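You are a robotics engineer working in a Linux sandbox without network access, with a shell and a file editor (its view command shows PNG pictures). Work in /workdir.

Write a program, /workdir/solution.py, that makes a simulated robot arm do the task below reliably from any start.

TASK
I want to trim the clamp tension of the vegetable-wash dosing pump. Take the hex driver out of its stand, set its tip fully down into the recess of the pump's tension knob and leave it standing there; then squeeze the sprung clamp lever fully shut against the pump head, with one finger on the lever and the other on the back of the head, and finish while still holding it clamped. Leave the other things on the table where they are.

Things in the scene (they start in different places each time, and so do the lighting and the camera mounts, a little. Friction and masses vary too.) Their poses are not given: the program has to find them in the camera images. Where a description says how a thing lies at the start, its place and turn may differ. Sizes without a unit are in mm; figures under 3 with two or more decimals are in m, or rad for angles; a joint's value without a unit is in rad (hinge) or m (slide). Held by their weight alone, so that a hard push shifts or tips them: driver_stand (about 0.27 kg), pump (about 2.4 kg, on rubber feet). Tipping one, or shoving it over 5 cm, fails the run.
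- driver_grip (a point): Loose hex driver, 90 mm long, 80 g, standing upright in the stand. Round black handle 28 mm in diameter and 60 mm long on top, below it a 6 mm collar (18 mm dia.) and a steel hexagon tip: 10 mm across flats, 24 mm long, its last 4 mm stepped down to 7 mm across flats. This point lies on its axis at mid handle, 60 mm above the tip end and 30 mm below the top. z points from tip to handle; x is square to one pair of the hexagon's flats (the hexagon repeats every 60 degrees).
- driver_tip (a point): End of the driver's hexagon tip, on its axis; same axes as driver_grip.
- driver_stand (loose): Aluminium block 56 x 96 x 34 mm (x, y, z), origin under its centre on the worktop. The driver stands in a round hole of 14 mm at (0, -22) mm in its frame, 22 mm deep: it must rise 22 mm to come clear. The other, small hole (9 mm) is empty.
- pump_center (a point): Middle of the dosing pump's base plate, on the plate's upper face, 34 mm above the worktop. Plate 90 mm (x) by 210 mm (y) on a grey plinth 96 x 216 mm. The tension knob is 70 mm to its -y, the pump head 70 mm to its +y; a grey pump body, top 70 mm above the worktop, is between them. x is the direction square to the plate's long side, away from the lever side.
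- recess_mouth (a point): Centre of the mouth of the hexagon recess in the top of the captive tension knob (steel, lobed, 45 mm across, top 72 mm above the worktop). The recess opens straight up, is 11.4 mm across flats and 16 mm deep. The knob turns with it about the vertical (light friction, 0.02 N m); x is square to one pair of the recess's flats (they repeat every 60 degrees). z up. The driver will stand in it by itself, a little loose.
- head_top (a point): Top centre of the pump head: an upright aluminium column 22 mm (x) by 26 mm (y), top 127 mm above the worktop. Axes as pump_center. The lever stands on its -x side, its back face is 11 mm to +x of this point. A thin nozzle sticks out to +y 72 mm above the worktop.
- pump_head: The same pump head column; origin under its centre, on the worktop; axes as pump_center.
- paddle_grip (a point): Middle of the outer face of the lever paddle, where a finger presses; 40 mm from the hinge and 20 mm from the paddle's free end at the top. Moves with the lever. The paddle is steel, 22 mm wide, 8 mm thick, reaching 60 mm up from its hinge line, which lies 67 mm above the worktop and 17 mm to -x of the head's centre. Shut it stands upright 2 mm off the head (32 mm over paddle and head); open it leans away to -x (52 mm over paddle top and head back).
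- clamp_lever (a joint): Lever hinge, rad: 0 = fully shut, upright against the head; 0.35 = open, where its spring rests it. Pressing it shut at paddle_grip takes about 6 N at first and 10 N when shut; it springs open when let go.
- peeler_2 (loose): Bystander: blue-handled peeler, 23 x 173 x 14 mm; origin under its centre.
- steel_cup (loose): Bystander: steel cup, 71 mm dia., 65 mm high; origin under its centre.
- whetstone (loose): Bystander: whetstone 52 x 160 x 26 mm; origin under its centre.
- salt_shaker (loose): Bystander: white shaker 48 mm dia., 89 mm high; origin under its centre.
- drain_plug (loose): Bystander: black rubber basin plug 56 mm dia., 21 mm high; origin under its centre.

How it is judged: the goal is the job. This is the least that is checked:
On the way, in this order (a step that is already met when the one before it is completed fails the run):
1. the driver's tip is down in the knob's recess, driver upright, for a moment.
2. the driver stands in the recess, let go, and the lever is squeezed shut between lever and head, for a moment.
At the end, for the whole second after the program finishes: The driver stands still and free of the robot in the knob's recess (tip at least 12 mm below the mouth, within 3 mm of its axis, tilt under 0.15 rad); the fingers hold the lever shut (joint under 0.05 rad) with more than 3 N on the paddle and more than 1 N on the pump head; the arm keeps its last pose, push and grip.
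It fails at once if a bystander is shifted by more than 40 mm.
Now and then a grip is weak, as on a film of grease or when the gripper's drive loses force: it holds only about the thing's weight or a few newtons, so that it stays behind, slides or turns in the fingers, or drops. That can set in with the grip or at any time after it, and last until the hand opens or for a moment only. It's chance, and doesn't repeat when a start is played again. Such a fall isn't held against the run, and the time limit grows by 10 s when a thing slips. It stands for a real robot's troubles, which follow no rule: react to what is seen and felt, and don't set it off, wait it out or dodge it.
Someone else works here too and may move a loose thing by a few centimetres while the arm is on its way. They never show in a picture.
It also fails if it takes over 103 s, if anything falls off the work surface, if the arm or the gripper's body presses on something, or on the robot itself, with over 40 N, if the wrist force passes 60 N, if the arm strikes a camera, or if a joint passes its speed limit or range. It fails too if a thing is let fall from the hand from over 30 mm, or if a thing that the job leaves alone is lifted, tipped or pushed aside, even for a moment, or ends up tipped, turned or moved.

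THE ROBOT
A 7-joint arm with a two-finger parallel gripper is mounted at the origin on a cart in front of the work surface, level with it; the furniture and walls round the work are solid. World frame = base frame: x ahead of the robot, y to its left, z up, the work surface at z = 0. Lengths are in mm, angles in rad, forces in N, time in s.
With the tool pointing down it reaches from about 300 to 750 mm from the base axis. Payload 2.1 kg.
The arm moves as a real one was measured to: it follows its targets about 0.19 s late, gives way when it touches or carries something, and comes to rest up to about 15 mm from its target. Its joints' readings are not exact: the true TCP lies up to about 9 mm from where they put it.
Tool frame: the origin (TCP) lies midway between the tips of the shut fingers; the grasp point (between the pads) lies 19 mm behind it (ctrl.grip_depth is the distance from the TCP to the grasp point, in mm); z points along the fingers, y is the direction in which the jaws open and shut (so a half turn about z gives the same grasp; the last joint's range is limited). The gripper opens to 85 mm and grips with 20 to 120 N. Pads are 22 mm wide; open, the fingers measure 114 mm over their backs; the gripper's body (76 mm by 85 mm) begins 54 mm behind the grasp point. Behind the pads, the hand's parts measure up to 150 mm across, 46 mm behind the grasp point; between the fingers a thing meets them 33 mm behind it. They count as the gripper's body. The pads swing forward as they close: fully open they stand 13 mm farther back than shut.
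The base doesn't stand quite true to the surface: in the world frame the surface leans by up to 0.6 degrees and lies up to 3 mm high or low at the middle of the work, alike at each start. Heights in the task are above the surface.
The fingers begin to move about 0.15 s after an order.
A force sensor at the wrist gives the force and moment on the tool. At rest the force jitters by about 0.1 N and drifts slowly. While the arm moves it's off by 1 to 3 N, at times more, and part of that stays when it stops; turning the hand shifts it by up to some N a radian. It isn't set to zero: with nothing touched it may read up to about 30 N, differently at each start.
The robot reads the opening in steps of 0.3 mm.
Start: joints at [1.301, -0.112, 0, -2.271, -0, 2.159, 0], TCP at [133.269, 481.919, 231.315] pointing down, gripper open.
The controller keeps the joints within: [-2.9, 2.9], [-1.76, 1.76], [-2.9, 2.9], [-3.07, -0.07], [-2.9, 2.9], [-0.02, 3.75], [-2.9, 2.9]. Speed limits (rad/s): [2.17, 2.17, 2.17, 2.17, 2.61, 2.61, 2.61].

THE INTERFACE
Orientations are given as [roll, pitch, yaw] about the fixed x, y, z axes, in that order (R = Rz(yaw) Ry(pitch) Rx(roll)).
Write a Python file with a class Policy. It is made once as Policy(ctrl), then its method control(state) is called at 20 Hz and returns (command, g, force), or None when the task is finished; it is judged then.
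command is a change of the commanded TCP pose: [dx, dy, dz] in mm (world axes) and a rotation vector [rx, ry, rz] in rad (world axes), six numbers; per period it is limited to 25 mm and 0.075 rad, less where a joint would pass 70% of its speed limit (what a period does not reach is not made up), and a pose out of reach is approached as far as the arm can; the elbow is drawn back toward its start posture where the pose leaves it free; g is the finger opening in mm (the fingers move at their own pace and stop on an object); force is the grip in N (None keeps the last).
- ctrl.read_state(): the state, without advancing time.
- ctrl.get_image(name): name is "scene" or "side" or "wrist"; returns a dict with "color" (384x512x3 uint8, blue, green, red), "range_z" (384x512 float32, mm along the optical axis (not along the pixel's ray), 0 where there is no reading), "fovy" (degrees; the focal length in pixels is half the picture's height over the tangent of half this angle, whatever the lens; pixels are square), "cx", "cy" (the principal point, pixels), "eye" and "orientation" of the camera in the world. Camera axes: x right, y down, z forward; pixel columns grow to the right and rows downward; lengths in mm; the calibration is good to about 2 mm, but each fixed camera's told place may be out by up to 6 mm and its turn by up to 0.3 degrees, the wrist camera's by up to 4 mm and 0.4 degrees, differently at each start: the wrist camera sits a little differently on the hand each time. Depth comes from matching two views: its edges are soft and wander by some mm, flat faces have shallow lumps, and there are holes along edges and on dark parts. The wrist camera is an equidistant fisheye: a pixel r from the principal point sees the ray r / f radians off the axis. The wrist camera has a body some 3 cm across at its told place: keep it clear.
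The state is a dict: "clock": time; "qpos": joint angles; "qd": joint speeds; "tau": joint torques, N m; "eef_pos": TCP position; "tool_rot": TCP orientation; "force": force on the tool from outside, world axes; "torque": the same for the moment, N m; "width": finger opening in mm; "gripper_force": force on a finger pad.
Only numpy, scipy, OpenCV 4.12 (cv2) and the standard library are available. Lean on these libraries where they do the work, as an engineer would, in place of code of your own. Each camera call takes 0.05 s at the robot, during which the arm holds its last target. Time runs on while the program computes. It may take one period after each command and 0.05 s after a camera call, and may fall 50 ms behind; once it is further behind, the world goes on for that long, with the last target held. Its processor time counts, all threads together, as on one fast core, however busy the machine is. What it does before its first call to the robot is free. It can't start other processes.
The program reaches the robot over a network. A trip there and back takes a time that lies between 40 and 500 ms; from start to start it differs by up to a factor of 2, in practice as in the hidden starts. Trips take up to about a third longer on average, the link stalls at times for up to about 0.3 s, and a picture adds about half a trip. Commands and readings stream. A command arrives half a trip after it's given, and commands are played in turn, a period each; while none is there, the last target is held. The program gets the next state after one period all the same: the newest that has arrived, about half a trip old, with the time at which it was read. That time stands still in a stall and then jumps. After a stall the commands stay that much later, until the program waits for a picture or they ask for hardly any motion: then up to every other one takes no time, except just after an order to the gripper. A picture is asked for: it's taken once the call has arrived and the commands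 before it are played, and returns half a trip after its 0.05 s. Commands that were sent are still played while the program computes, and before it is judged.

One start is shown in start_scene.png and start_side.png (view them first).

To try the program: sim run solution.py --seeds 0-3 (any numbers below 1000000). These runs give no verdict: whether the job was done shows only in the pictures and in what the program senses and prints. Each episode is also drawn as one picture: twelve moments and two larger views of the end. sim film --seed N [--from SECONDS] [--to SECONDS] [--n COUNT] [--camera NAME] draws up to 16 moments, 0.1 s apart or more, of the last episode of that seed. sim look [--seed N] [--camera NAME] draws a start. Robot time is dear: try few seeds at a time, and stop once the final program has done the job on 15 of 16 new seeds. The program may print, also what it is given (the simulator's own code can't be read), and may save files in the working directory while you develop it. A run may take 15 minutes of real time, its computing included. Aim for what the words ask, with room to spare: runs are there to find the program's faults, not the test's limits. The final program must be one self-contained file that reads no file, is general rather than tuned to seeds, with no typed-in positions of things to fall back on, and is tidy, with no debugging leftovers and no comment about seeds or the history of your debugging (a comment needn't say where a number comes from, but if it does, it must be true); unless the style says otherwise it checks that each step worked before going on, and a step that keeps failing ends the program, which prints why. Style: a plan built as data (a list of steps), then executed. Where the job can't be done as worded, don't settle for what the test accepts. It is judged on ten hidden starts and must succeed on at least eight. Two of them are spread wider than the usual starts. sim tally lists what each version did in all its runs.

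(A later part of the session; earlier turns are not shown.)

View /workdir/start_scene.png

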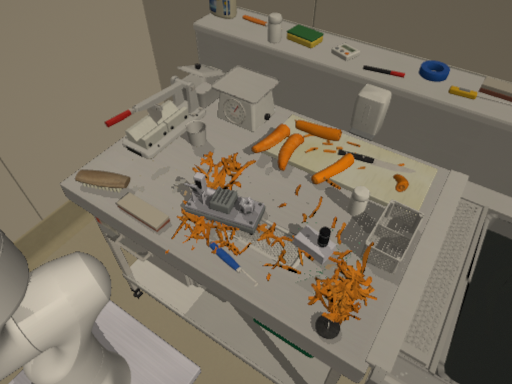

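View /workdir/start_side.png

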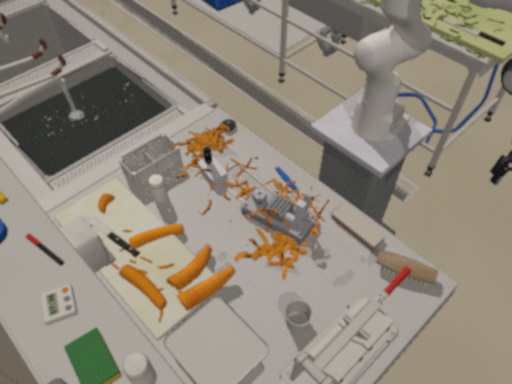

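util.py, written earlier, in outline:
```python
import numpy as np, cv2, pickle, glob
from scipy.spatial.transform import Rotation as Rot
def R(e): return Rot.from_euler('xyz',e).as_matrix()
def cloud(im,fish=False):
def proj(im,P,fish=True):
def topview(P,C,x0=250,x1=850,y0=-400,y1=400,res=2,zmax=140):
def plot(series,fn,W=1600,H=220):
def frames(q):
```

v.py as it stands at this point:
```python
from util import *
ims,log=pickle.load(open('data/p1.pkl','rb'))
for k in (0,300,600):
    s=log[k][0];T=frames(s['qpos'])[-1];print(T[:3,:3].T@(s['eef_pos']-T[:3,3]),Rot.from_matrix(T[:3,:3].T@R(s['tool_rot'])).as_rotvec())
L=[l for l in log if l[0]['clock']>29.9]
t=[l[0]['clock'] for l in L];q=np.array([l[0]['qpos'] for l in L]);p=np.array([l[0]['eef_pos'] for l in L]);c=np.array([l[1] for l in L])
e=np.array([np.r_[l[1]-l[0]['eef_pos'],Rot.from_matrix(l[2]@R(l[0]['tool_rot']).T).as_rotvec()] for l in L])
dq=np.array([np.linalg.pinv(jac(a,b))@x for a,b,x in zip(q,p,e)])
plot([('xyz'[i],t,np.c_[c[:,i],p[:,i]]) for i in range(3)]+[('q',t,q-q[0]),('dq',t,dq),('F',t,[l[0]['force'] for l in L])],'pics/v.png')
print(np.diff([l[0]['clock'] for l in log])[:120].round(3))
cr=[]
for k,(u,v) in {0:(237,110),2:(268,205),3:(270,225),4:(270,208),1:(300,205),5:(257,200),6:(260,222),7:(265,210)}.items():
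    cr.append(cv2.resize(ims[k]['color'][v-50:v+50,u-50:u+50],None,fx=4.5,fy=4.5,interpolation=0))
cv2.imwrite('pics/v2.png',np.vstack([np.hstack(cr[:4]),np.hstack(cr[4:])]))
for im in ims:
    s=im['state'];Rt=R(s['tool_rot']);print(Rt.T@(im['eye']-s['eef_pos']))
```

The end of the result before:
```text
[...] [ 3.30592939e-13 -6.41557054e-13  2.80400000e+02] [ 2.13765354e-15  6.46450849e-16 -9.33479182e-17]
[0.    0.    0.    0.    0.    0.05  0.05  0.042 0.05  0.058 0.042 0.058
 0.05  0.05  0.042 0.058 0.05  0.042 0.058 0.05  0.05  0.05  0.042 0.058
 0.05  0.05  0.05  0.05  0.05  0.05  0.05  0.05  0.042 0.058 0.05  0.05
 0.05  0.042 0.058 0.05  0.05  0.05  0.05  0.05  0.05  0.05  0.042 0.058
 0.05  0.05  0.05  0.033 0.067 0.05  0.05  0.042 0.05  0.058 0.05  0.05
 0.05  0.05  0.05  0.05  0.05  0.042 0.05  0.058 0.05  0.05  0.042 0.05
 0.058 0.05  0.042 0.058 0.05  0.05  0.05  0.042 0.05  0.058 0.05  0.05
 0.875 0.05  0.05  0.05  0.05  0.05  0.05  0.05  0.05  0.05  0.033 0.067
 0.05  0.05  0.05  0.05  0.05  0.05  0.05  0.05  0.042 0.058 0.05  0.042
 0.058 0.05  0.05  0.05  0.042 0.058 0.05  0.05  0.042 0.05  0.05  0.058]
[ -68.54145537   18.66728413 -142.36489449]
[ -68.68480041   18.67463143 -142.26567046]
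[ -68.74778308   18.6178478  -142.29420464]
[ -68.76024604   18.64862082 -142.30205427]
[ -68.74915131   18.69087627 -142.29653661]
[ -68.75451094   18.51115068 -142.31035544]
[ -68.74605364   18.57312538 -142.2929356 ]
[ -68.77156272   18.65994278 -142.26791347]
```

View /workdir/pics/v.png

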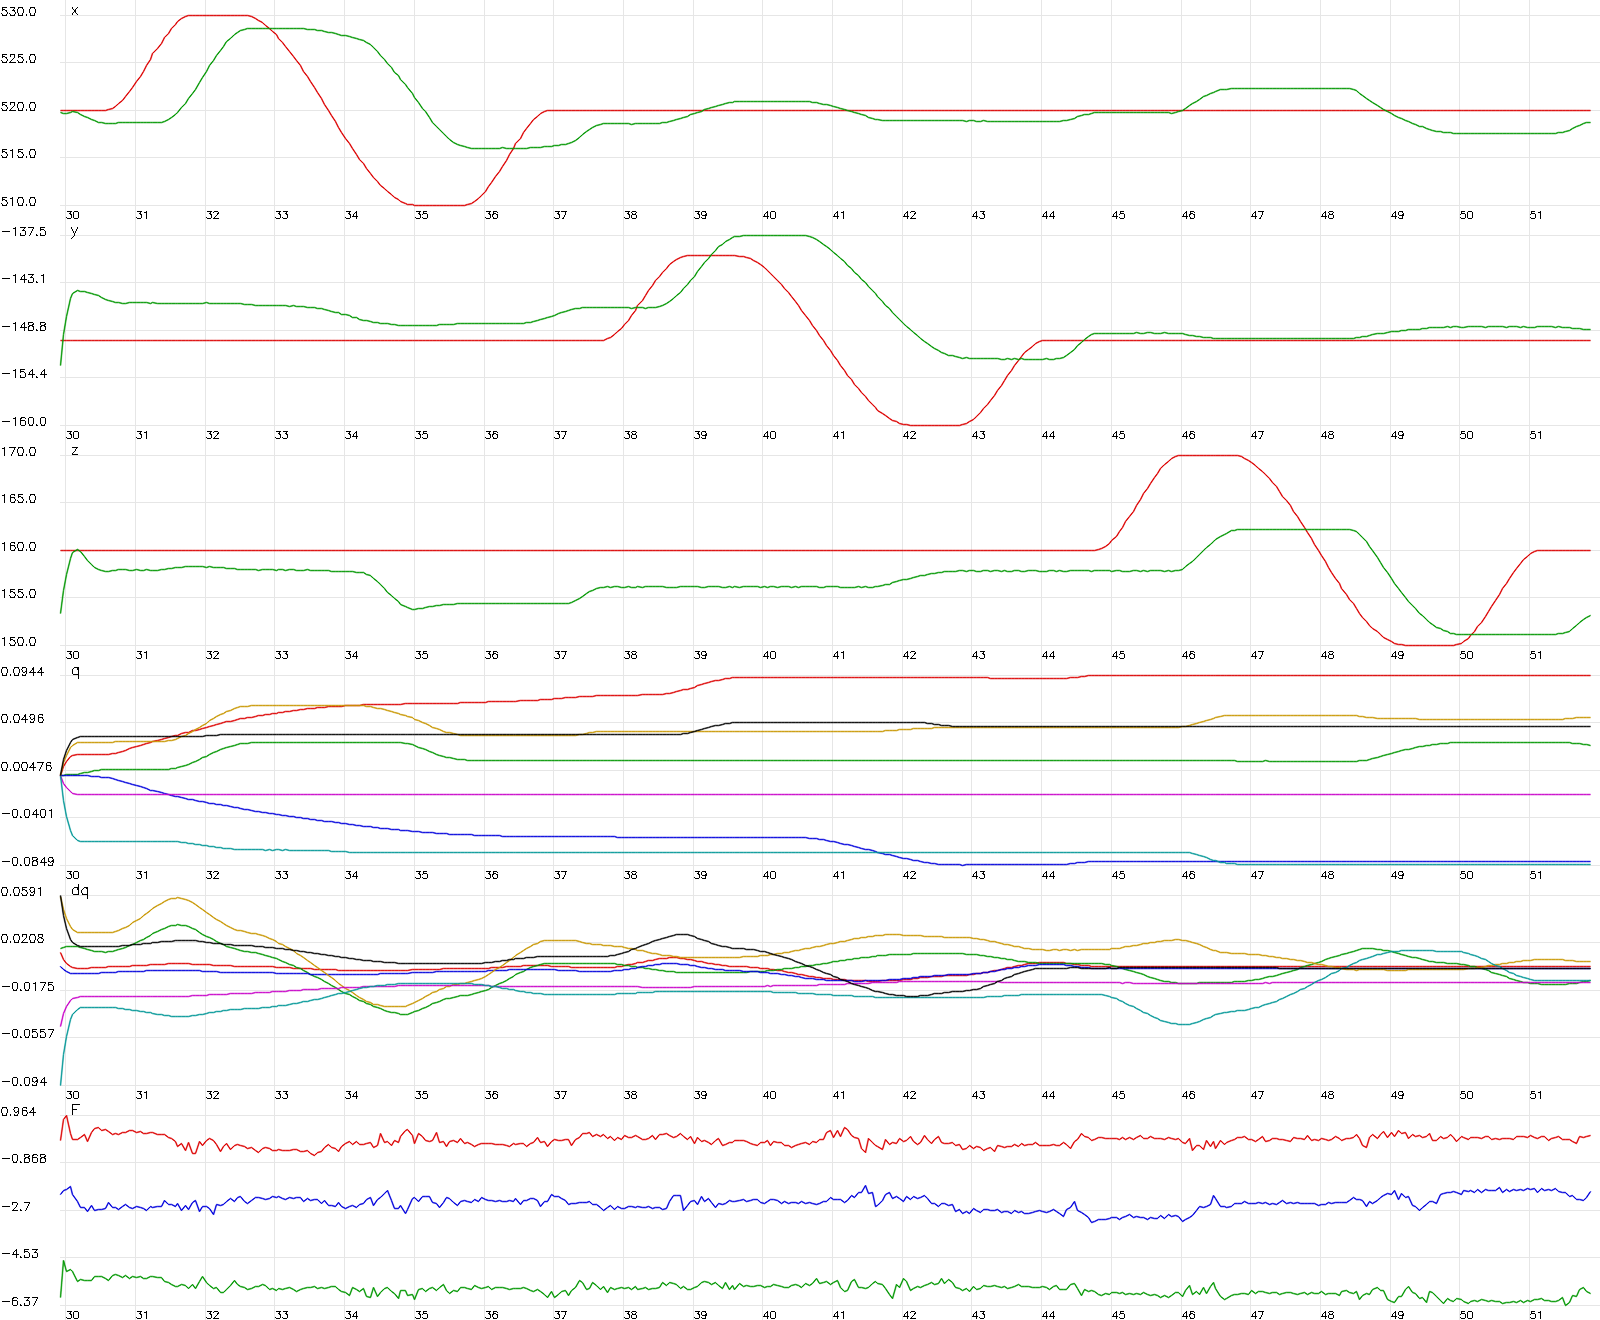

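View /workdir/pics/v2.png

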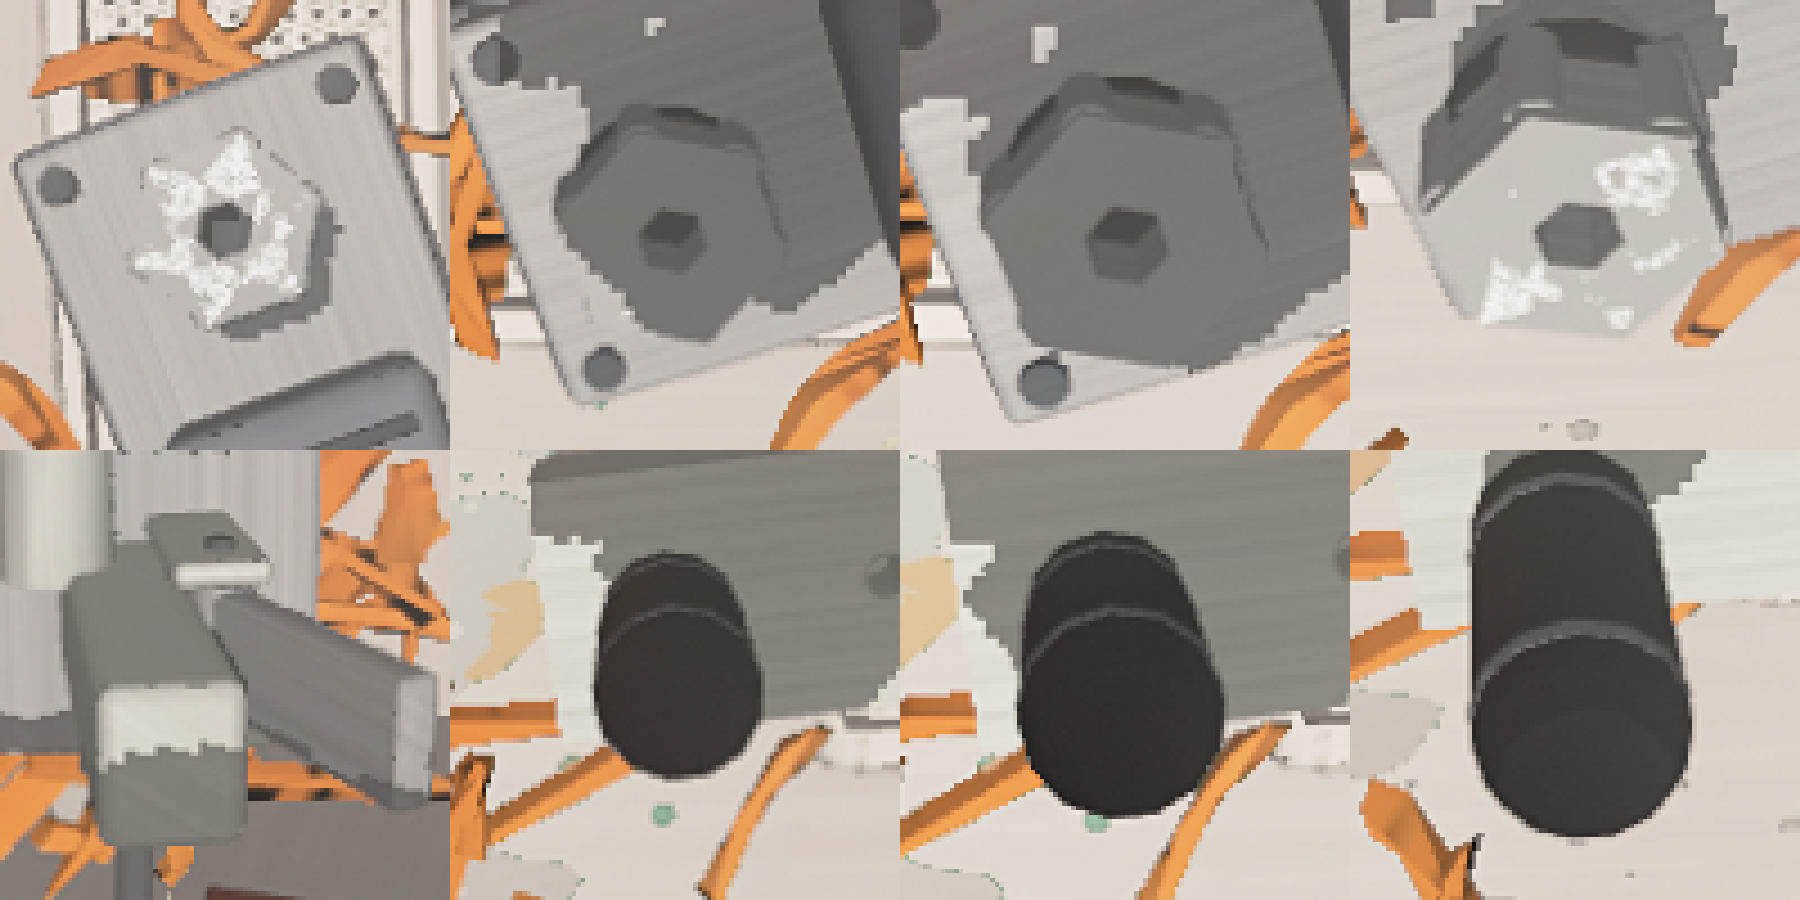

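```bash
cd /workdir; cat > probe2.py <<'E'
import numpy as np, pickle
from scipy.spatial.transform import Rotation as Rot
E
sed -n '/^DH=/,$p' util.py >> probe2.py
cat >> probe2.py <<'E'
def down(yaw,tilt=0): return Rot.from_euler('xyz',[np.pi,0,yaw])*Rot.from_euler('y',tilt)
class Policy:
    def __init__(s, ctrl): s.c=ctrl; s.g=None; s.log=[]; s.amp=0; s.k=0; s.d=np.zeros(6); s.per=4
    def go(s,p,r,T,hold=1.2):
        p0,r0=s.p.copy(),s.r; n=int(T*20); rv=(r*r0.inv()).as_rotvec(); a0=0
        for i in range(1,n+1):
            t=i/n;a=t*t*(3-2*t)
            s.p=p0+a*(np.array(p)-p0); s.r=Rot.from_rotvec(rv*a)*r0
            yield 1
        for i in range(int(hold*20)): yield 1
    def run(s):
        s.p=s.st['eef_pos'].copy(); s.r=Rot.from_euler('xyz',s.st['tool_rot']); s.cp=s.p.copy(); s.cr=s.r
        yield from s.go([520,-50,170],down(0,.4),3,2)
        for s.amp,s.per in ((.6,4),(1.,4),(1.6,4),(1.,6)):
            for ax in range(3):
                for d in (3,-3):
                    p=s.p.copy();p[ax]+=d
                    yield from s.go(p,s.r,.1,1.1)
        pickle.dump(s.log,open('data/p2.pkl','wb'))
    def control(s, st):
        s.st=st
        if s.g is None: s.g=s.run()
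        c=next(s.g,None)
        if c is None: return None
        s.k+=1
        ph=2*np.pi*(s.k+.5)/s.per
        a,b=np.sign(np.sin(ph)),np.sign(np.cos(ph+.01))
        d=s.amp*jac(st['qpos'],st['eef_pos'])@(np.array([.004*a,.010*b,.004*a,.015*b,-.015*a,-.015*b,.015*a]))
        p=s.p+d[:3];r=Rot.from_rotvec(d[3:])*s.r
        cmd=np.r_[p-s.cp,(r*s.cr.inv()).as_rotvec()]
        cmd*=min(1,24/(np.linalg.norm(cmd[:3])+1e-9),.07/(np.linalg.norm(cmd[3:])+1e-9))
        s.cp=s.cp+cmd[:3];s.cr=Rot.from_rotvec(cmd[3:])*s.cr
        s.log.append((st,s.p.copy(),s.r.as_matrix(),s.cp.copy(),s.cr.as_matrix()))
        return (cmd,85,40)
E
cat > v.py <<'E'
from util import *
ims,log=pickle.load(open('data/p1.pkl','rb'))
L=[l for l in log if l[0]['clock']>30.5]
t=[l[0]['clock'] for l in L];tau=np.array([l[0]['tau'] for l in L]);q=np.array([l[0]['qpos'] for l in L])
plot([(str(i+1),t,np.c_[tau[:,i]-tau[0,i],(q[:,i]-q[0,i])*30]) for i in range(7)],'pics/v.png',H=170)
J=jac(q[0],L[0][0]['eef_pos']);print(J.round(2))
E
python3 v.py
```

View /workdir/pics/v.png

```text
[[ 1.4490e+02 -1.6420e+02  1.4976e+02  4.6335e+02  3.9230e+01  2.6723e+02
   0.0000e+00]
 [ 5.1867e+02  6.1130e+01  5.3121e+02 -1.3522e+02  1.3355e+02 -8.0000e+01
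  -0.0000e+00]
 [-0.0000e+00 -5.3663e+02  4.0200e+00  4.2832e+02  2.1600e+00  9.2500e+01
   0.0000e+00]
 [ 0.0000e+00  3.5000e-01  8.0000e-02 -2.7000e-01  7.0000e-01 -2.8000e-01
   2.0000e-02]
 [ 0.0000e+00  9.4000e-01 -3.0000e-02 -9.6000e-01 -1.9000e-01 -9.6000e-01
   1.0000e-02]
 [ 1.0000e+00  0.0000e+00  1.0000e+00 -1.0000e-02 -6.9000e-01 -2.0000e-02
  -1.0000e+00]]
```

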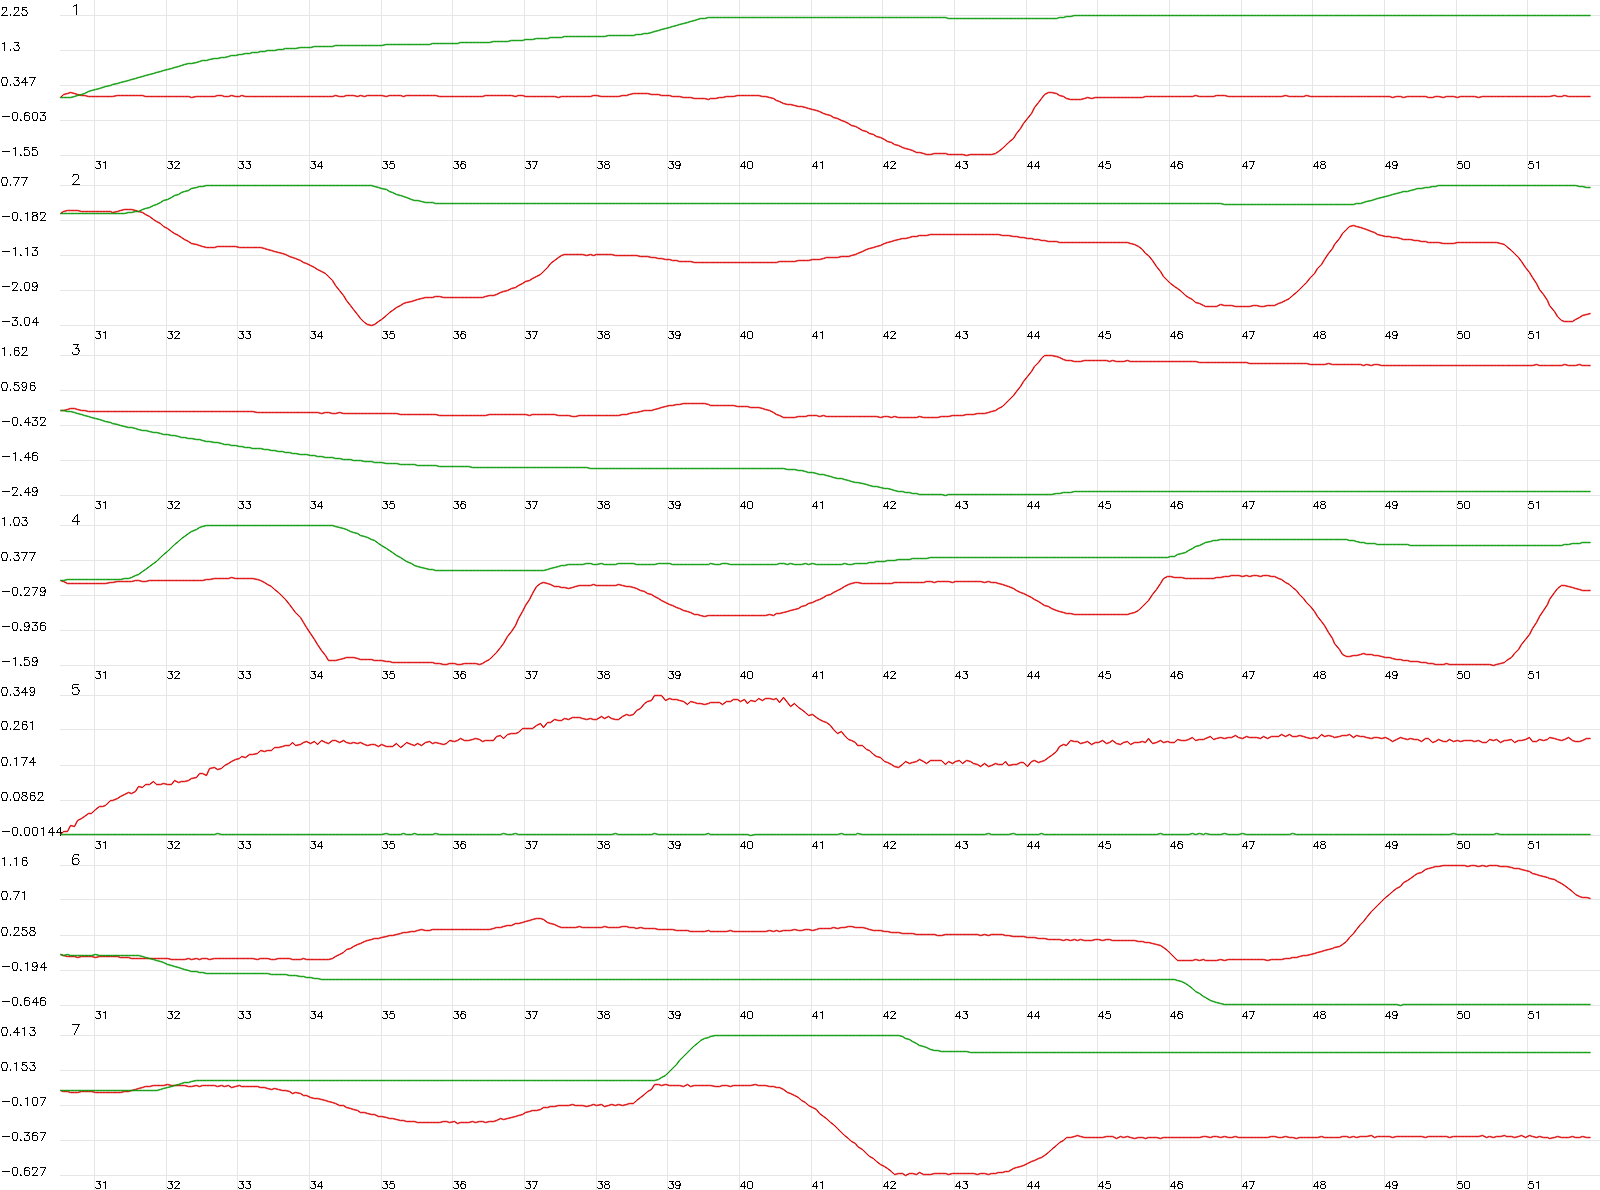

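```bash
cd /workdir; python3 - <<'E'
s=open('probe2.py').read()
s=s.replace("d=s.amp*jac(st['qpos'],st['eef_pos'])@(np.array([.004*a,.010*b,.004*a,.015*b,-.015*a,-.015*b,.015*a]))",
"""J=jac(st['qpos'],st['eef_pos']);K=J.T@np.diag([4e-4]*3+[15]*3)@J+np.diag([40,30,50,25,35,25,10])
        d=s.amp*J@np.linalg.solve(K,np.array([.77*a,.9*b,.75*a,.8*b,.6*a,.65*b,.33*a]))""")
s=s.replace("((.6,4),(1.,4),(1.6,4),(1.,6))","((1.,4),(1.5,4),(1.,6))")
open('probe2.py','w').write(s)
E
sim run probe2.py --seeds 1
cat > v.py <<'E'
from util import *
log=pickle.load(open('data/p2.pkl','rb'))
L=[l for l in log if l[0]['clock']>4]
t=[l[0]['clock'] for l in L];q=np.array([l[0]['qpos'] for l in L]);p=np.array([l[0]['eef_pos'] for l in L]);c=np.array([l[1] for l in L])
e=np.array([Rot.from_matrix(l[2]@R(l[0]['tool_rot']).T).as_rotvec() for l in L])
plot([('xyz'[i],t,np.c_[c[:,i],p[:,i]]) for i in range(3)]+[('rot',t,e),('dith',t,[l[3]-l[1] for l in L]),('F',t,[l[0]['force'] for l in L]),('tau',t,[l[0]['tau']-L[0][0]['tau'] for l in L])],'pics/v.png',H=200)
E
python3 v.py
```

View /workdir/pics/v.png

```text
seed 1: ran (28.17 s)
  peaks (forces smoothed over 0.04 s; joint_speed as a share of its limit): {'wrist_N': 0.96, 'joint_speed': 0.3}
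seed 1 drawn, picture: /workdir/pics/film_8_1.png
1 run
```

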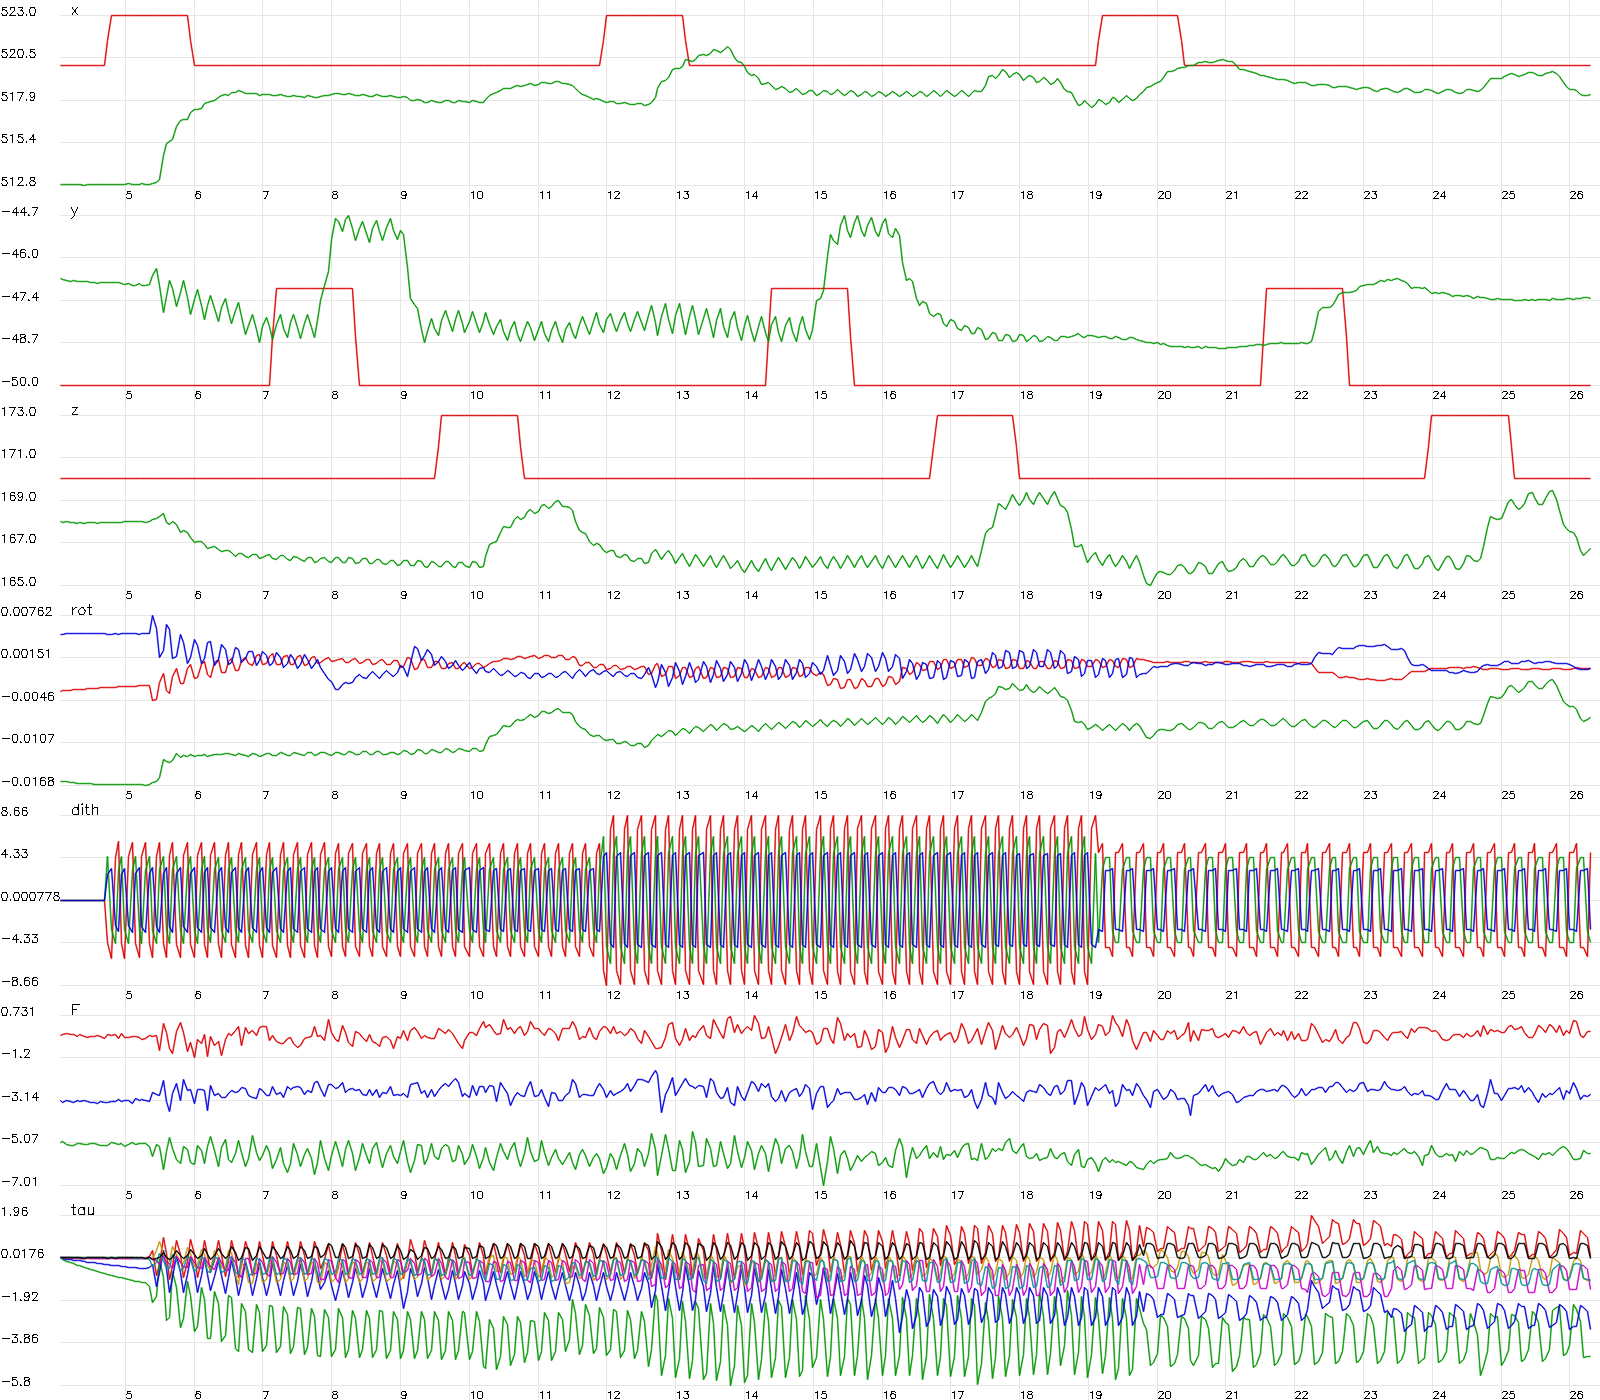

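```bash
cd /workdir; cat > v.py <<'E'
from util import *
ims,log=pickle.load(open('data/p1.pkl','rb'))
for k,(u,v) in {0:(237,110.6),2:(267,208),3:(270,229),4:(270,210)}.items():
    im=ims[k];P,m=cloud(im,True);c=P[int(v),int(u)]
    r=np.hypot(*(P[...,:2]-c[:2]).transpose(2,0,1));z=P[...,2]
    a=m&(r>9)&(r<16)&(z>60)&(z<90);b=m&(r<45)&(z>25)&(z<45);t=m&(r<120)&(z<8)&(z>-10)
    zk=np.median(z[a]);im2=dict(im);im2['range_z']=np.ones((384,512));D=cloud(im2,True)[0][int(v),int(u)]-im['eye']
    print(k,zk.round(2),z[a].std().round(2),np.median(z[b]).round(2),np.median(z[t]).round(2),(im['eye']+D*(zk-im['eye'][2])/D[2]).round(1),im['eye'].round())
V=[]
for k in (0,1,3):
    P,m=cloud(ims[k],True);Q=P[m]-[495,16,0];Q=Q@R([0,0,.3]);V+=list(topview(Q,ims[k]['color'][m],-70,70,-130,130,1))
cv2.imwrite('pics/v2.png',cv2.resize(np.hstack([np.vstack(V[::2]),np.vstack(V[1::2])]),None,fx=3,fy=3,interpolation=0))
rows=[]
for f in sorted(glob.glob('data/p0*')):
    d=pickle.load(open(f,'rb'));w=d['wrist'];s=d['state'];P,m=cloud(w,True);Q=(P-s['eef_pos'])@R(s['tool_rot'])
    V=cv2.applyColorMap(np.clip((Q[...,2]+70)/80*255,0,255).astype(np.uint8),cv2.COLORMAP_TURBO);V[~m]=0
    o=[]
    S=np.zeros((240,480,3),np.uint8)
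    for sg in(1,-1):
        a=m&(Q[...,2]>-45)&(Q[...,2]<5)&(sg*Q[...,1]>30)&(sg*Q[...,1]<65)&(abs(Q[...,0])<25);q=Q[a]
        o+=[np.percentile(q[:,0],15),np.percentile(sg*q[:,1],15),np.percentile(q[:,2],95)]
        for x in q: S[int(120+x[0]*4),int(120+240*(sg<0)+(sg*x[1]-45)*4)]=255
    print(np.round(o,1))
    rows.append(np.hstack([cv2.resize(np.hstack([X[230:310,a:a+80] for X in (w['color'],V) for a in(145,350)]),None,fx=3,fy=3,interpolation=0),S]))
cv2.imwrite('pics/v.png',np.vstack(rows))
E
python3 v.py
```

View /workdir/pics/v.png

View /workdir/pics/v2.png

```text
0 80.46 0.85 42.37 6.56 [527.3 -50.5  80.5] [513. -48. 371.]
2 80.03 1.14 41.95 6.7 [525.5 -54.9  80. ] [446. -64. 311.]
3 79.68 1.09 41.69 6.72 [525.2 -54.3  79.7] [450. -64. 263.]
4 80.89 1.0 42.66 6.89 [525.1 -52.5  80.9] [404. -62. 220.]
[-11.4  42.5 -11.4 -11.7  42.5 -13.1]
[ -8.8  45.4 -14.4  -8.7  39.8 -14.7]
[-10.8  42.5 -14.7 -10.7  42.5 -16.9]
[ -7.6  42.1 -17.2  -7.   43.  -15.5]
[-13.4  41.7 -14.4 -12.7  43.8 -14.3]
[ -9.   41.3 -15.6  -8.8  43.3 -16.7]
```

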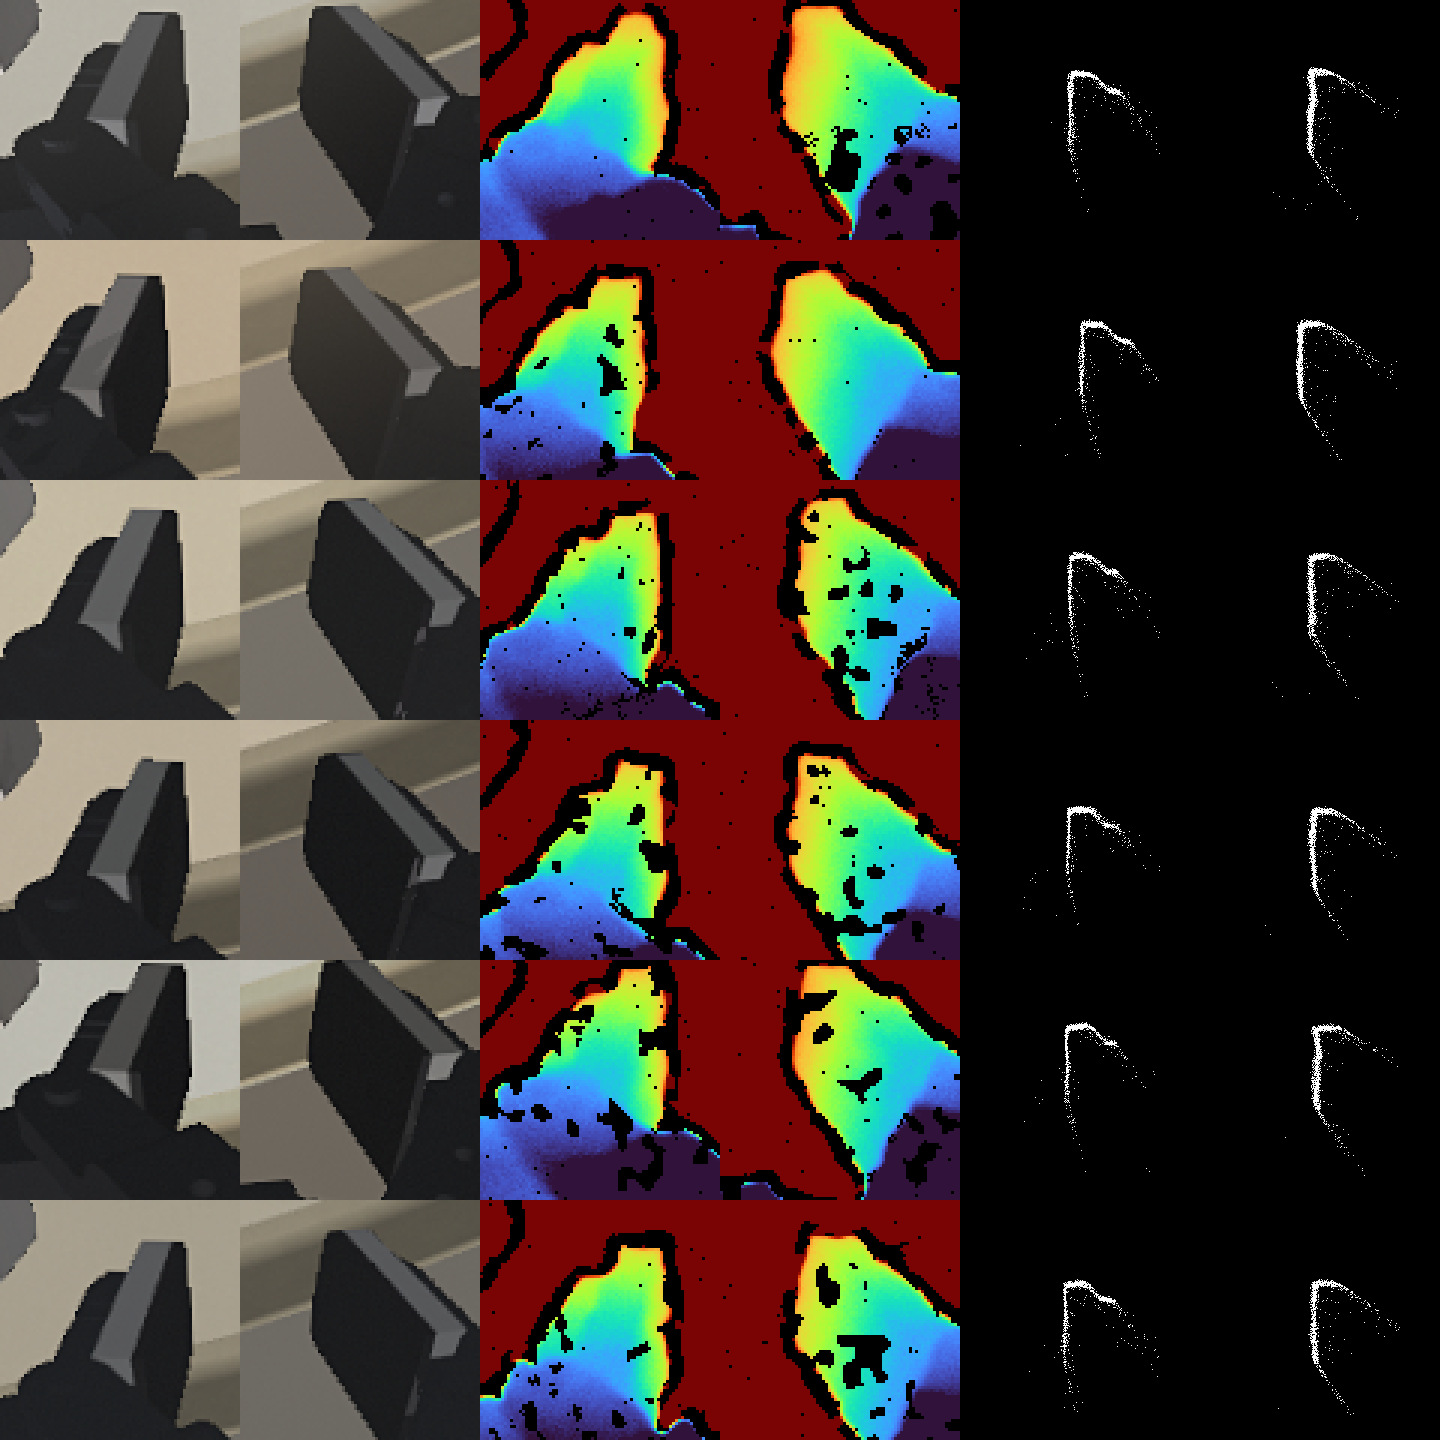

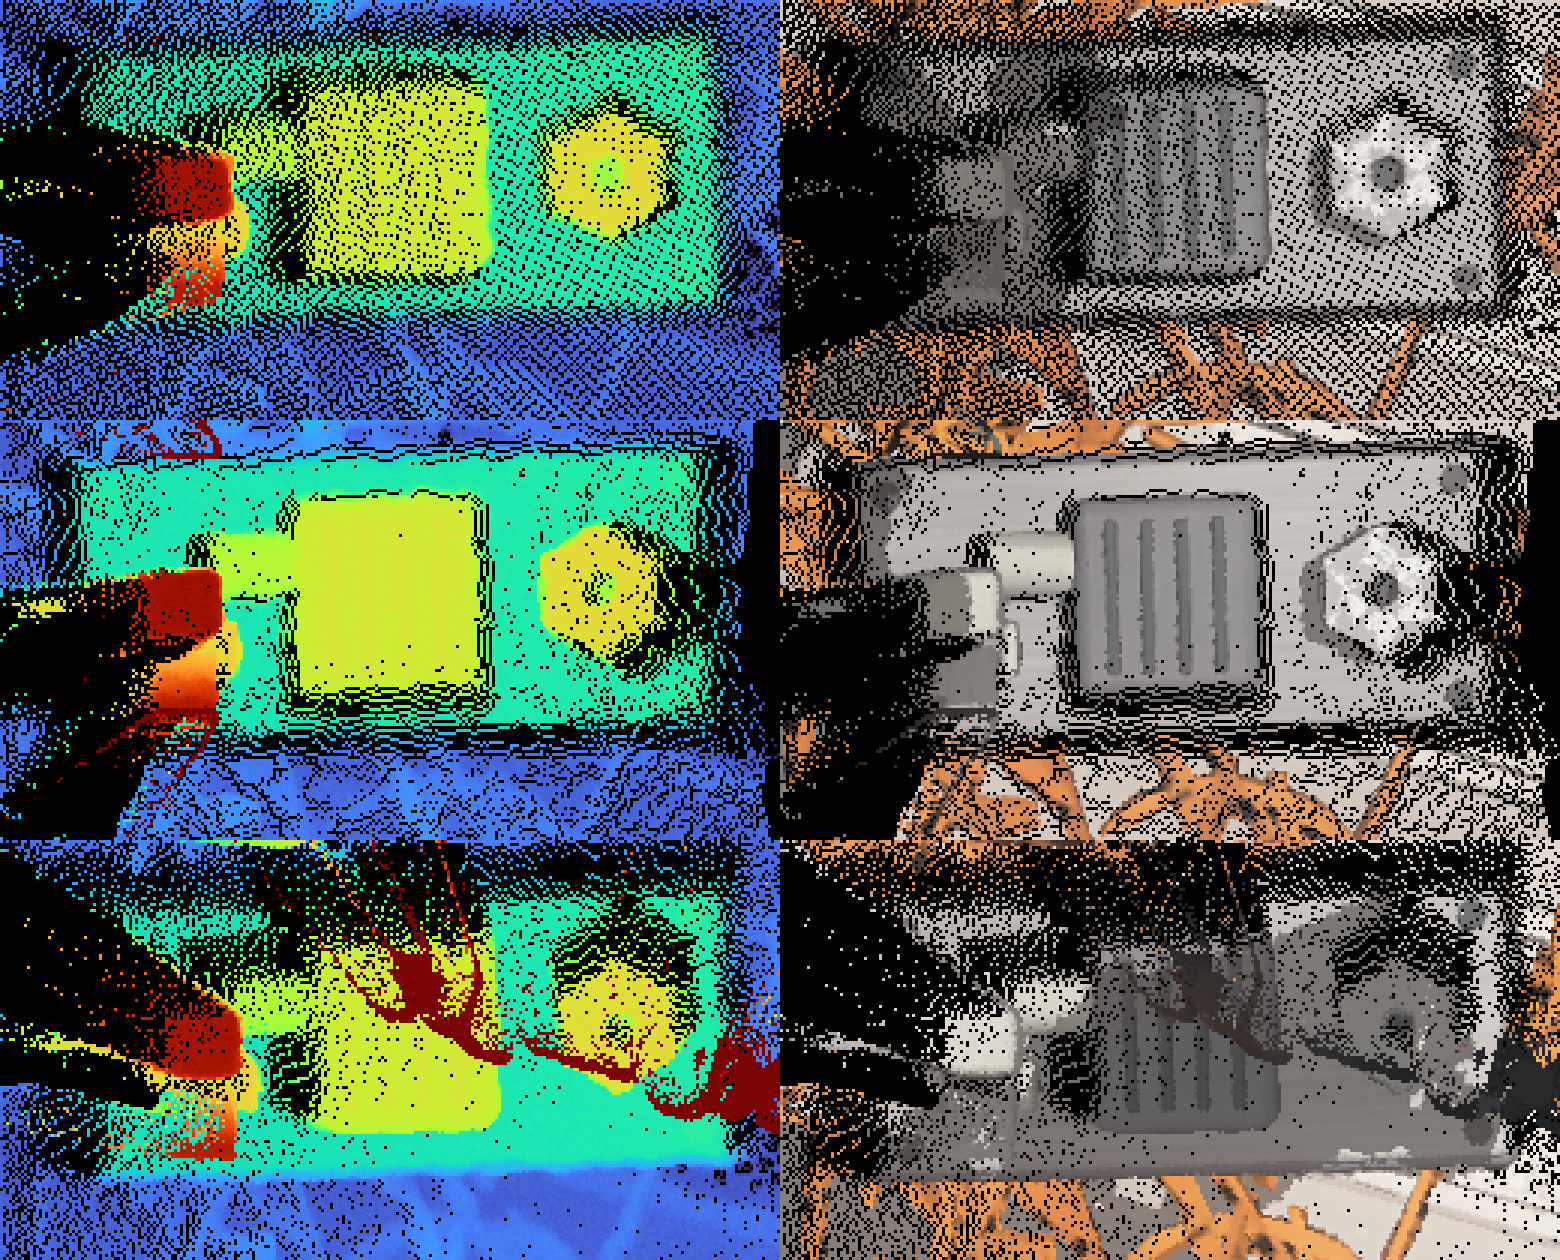

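```bash
cd /workdir; mkdir -p src; cat > src/a_head.py <<'E'
"""Stand the hex driver in the dosing pump's tension knob, then hold the clamp lever shut.

The fixed cameras give rough places; everything that has to be exact is measured with the
wrist camera. The driver is gripped with the hand leaning back, so that this camera sees the
tip and the recess in one picture. The job itself is the list PLAN near the end of the file.
Units are mm, rad, N and s.
"""
from collections import Counter, deque, namedtuple

import cv2
import numpy as np
from scipy import ndimage, optimize
from scipy.spatial.transform import Rotation

cv2.setNumThreads(1)

PERIOD = 0.05
UP = np.array([0.0, 0.0, 1.0])

# The driver; lengths are measured along its axis from the end of the tip.
PILOT_END, HEX_END, HANDLE_START, DRIVER_LENGTH = 4.0, 24.0, 30.0, 90.0
PILOT_FLATS, HEX_FLATS, HANDLE_RADIUS = 7.0, 10.0, 14.0
# Stand and pump; heights are above the worktop.
STAND_TOP, STAND_DEPTH = 34.0, 22.0
PLATE_TOP, KNOB_TOP, HEAD_TOP = 34.0, 72.0, 127.0
KNOB_Y, HEAD_Y = -70.0, 70.0
RECESS_FLATS, RECESS_DEPTH = 11.4, 16.0
CLAMPED_WIDTH = 32.0


class StepFailed(Exception):
    """A step's check did not pass; the message says why."""


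def require(condition, why):
    if not condition:
        raise StepFailed(why)


def unit(v):
    return v / np.linalg.norm(v, axis=-1, keepdims=True)


def heading(angle):
    """The horizontal unit vector at this angle from the x axis."""
    return np.array([np.cos(angle), np.sin(angle), 0.0])


def bearing(v):
    return np.arctan2(v[1], v[0])


def wrap(angle, period=2 * np.pi):
    return (angle + period / 2) % period - period / 2


def hand_turn(yaw, lean=0.0):
    """Tool pointing down, then leant about the jaw axis; a positive lean lowers the camera."""
    return Rotation.from_euler("xyz", [np.pi, 0, yaw]) * Rotation.from_euler("y", lean)


E
cat > src/b_view.py <<'E'
# ---------------------------------------------------------------- pictures

class View:
    """One picture, with its pixels placed in the world."""

    def __init__(self, image, fisheye, eye_shift=(0.0, 0.0, 0.0)):
        self.fisheye = fisheye
        self.axes = Rotation.from_euler("xyz", image["orientation"]).as_matrix()
        self.eye = image["eye"] + self.axes @ eye_shift
        depth = image["range_z"]
        rows, cols = depth.shape
        self.focal = rows / 2 / np.tan(np.radians(image["fovy"]) / 2)
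        self.centre = np.array([image["cx"], image["cy"]])
        u, v = np.meshgrid((np.arange(cols) - image["cx"]) / self.focal,
                           (np.arange(rows) - image["cy"]) / self.focal)
        if fisheye:
            off_axis = np.hypot(u, v) + 1e-9
            stretch = np.tan(off_axis) / off_axis
            u, v = u * stretch, v * stretch
        self.points = np.dstack([u * depth, v * depth, depth]) @ self.axes.T + self.eye
        self.valid = depth > 0
        colour = image["color"].astype(np.float32)
        self.grey = colour.mean(axis=2)
        self.plain = self.valid & (np.ptp(colour, axis=2) < 10 + 0.35 * colour.max(axis=2))

    def project(self, points):
        """World points to pixels (column, row)."""
        q = (points - self.eye) @ self.axes
        if self.fisheye:
            radius = np.hypot(q[..., 0], q[..., 1]) + 1e-9
            scale = np.arctan2(radius, q[..., 2]) / radius
        else:
            scale = 1 / q[..., 2]
        return self.centre + self.focal * scale[..., None] * q[..., :2]

    def brightness(self, pixels):
        return ndimage.map_coordinates(self.grey, [pixels[..., 1], pixels[..., 0]],
                                       order=1, mode="nearest")


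def worktop_plane(view):
    """Coefficients (a, b, c) of the worktop z = a x + b y + c as this picture shows it."""
    p = view.points[::3, ::3][view.plain[::3, ::3]]
    p = p[(np.abs(p[:, 2]) < 22) & (np.hypot(p[:, 0], p[:, 1]) < 850)]
    require(len(p) > 200, "the worktop is not in sight")
    terms = np.c_[p[:, :2], np.ones(len(p))]
    plane = np.array([0, 0, np.percentile(p[:, 2], 40)])
    for band in (8, 5, 3, 3):
        near = np.abs(terms @ plane - p[:, 2]) < band
        plane = np.linalg.lstsq(terms[near], p[near, 2], rcond=None)[0]
    return plane


def height_above(plane, points):
    return points[..., 2] - points[..., :2] @ plane[:2] - plane[2]


class HeightMap:
    """Height above the worktop and brightness of the uncoloured things within reach."""

    CELL = 4.0
    CORNER = np.array([200.0, -600.0])
    SHAPE = (160, 300)

    def __init__(self, views):
        self.height = np.full(self.SHAPE, -np.inf)
        self.shade = np.full(self.SHAPE, np.inf)
        for view in views:
            self.plane = worktop_plane(view)
            p = view.points[view.plain]
            z = height_above(self.plane, p)
            cell = np.round((p[:, :2] - self.CORNER) / self.CELL).astype(int)
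            keep = (z > -20) & (z < 160) & np.all((cell >= 0) & (cell < self.SHAPE), axis=1)
            grey = view.grey[view.plain][keep]
            np.maximum.at(self.height, tuple(cell[keep].T), z[keep])
            np.minimum.at(self.shade, tuple(cell[keep].T), grey.astype(float) / np.median(grey))

    def between(self, low, high):
        """+1 where the height is in the range, -1 where it is not, 0 where it was not seen."""
        inside = (self.height > low) & (self.height < high)
        return (2.0 * inside - np.isfinite(self.height)).astype(np.float32)

    def match(self, parts, reach, yaws):
        """Best (score, place, yaw) of a shape given as (evidence map, footprint) parts."""
        n = int(reach / self.CELL)
        gx, gy = np.mgrid[-n:n + 1, -n:n + 1] * self.CELL
        best = (-np.inf, None, None)
        for yaw in yaws:
            x, y = gx * np.cos(yaw) + gy * np.sin(yaw), gy * np.cos(yaw) - gx * np.sin(yaw)
            score = 0
            for evidence, footprint in parts:
                kernel = footprint(x, y).astype(np.float32)
                score += cv2.filter2D(evidence, -1, kernel / kernel.sum() / len(parts),
                                      borderType=cv2.BORDER_CONSTANT)
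            cell = np.unravel_index(np.argmax(score), self.SHAPE)
            if score[cell] > best[0]:
                xy = self.CORNER + self.CELL * np.array(cell)
                best = (score[cell], np.r_[xy, self.plane @ np.r_[xy, 1]], yaw)
        return best


def box(x, y, size_x, size_y):
    return (np.abs(x) <= size_x / 2) & (np.abs(y) <= size_y / 2)


def rough_pump(heights, yaws):
    """The point on the worktop under the pump's middle, and the pump's yaw."""
    raised = heights.between(54, 86)
    parts = [
        (raised, lambda x, y: box(x, y, 62, 58)),
        (raised, lambda x, y: np.hypot(x, y - KNOB_Y) < 20),
        (heights.between(92, 145), lambda x, y: box(x + 10, y - HEAD_Y, 42, 24)),
        (heights.between(22, 54), lambda x, y: box(x, y, 90, 210) & ~box(x, y - 28, 72, 124)
         & (np.hypot(x, y - KNOB_Y) > 26)),
        (heights.between(-20, 26), lambda x, y: box(x, y, 130, 250) & ~box(x, y, 104, 224)),
    ]
    score, place, yaw = heights.match(parts, 140, yaws)
    require(score > 0.3, f"nothing looks like the pump (best match {score:.2f})")
    return place, yaw


def rough_stand(heights):
    """The point on the worktop under the driver as it stands in its stand."""
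    dark = np.where(heights.shade < 0.4, heights.between(45, 120), -1).astype(np.float32)
    parts = [
        (dark, lambda x, y: np.hypot(x, y) < 13),
        (heights.between(70, 120), lambda x, y: np.hypot(x, y) < 11),
        (heights.between(22, 48), lambda x, y: box(x, y - 22, 52, 92) & (np.hypot(x, y) > 22)),
        (heights.between(-20, 24), lambda x, y: box(x, y - 22, 90, 130) & ~box(x, y - 22, 66, 106)),
    ]
    score, place, _ = heights.match(parts, 100, np.radians(np.arange(0, 360, 15)))
    require(score > 0.25, f"nothing looks like the driver in its stand (best match {score:.2f})")
    return place


E
cat > v.py <<'E'
from util import *
import time
exec(open('src/a_head.py').read()+open('src/b_view.py').read())
m0=HeightMap.match
def m(s,*a):
    r=m0(s,*a);print('  score',round(float(r[0]),2),r[1].round(),round(r[2],2),end='');return r
HeightMap.match=m
for f in sorted(glob.glob('data/p0*')):
    d=pickle.load(open(f,'rb'));t=time.process_time()
    h=HeightMap([View(d[n],False) for n in('scene','side')]);p,_=rough_pump(h,np.radians(np.arange(-180,180,8)));s=rough_stand(h);print(' t',time.process_time()-t)
    for x,r in((p,25),(s,10)):
        i,j=((x[:2]-h.CORNER)/4).astype(int);h.height[i-r:i+r,j-r:j+r]=0
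    for fn in(lambda:rough_pump(h,np.radians(np.arange(-180,180,8))),lambda:rough_stand(h)):
        try:fn()
        except StepFailed:pass
    print(' <- runners-up')
E
python3 v.py
```

```text
  score 0.69 [584. 140.   1.] -0.35  score 0.87 [ 504. -148.    1.] 0.0 t 0.9592955479999999
  score 0.17 [744. 496.   1.] -2.44  score 0.09 [ 772. -244.    0.] 4.19 <- runners-up
  score 0.65 [496.  20.   2.] 0.35  score 0.84 [ 516. -244.    2.] 0.0 t 0.9655799919999999
  score 0.16 [772. 484.   0.] -2.44  score 0.03 [ 836. -136.    2.] 2.62 <- runners-up
  score 0.74 [524.  60.   3.] 0.07  score 0.78 [ 524. -320.    6.] 6.02 t 0.9613493279999998
  score 0.18 [604. 488.   1.] -0.07  score 0.03 [ 732. -220.    5.] 4.19 <- runners-up
  score 0.69 [596.  36.  -8.] -0.35  score 0.71 [ 552. -188.   -8.] 5.76 t 1.0538735060000004
  score 0.17 [604. 496.  -9.] -0.07  score 0.05 [ 724. -256.   -8.] 4.97 <- runners-up
  score 0.7 [620.   4.   2.] -0.21  score 0.77 [ 464. -368.    2.] 5.76 t 1.0497087749999992
  score 0.15 [612. 492.   2.] -0.21  score 0.07 [ 716. -196.    2.] 1.05 <- runners-up
  score 0.72 [620. -36.  -4.] -0.35  score 0.87 [ 468. -304.   -3.] 0.26 t 1.0665917490000005
  score 0.12 [796. 492.  -5.] -3.0  score 0.05 [ 708. -244.   -4.] 1.83 <- runners-up
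```

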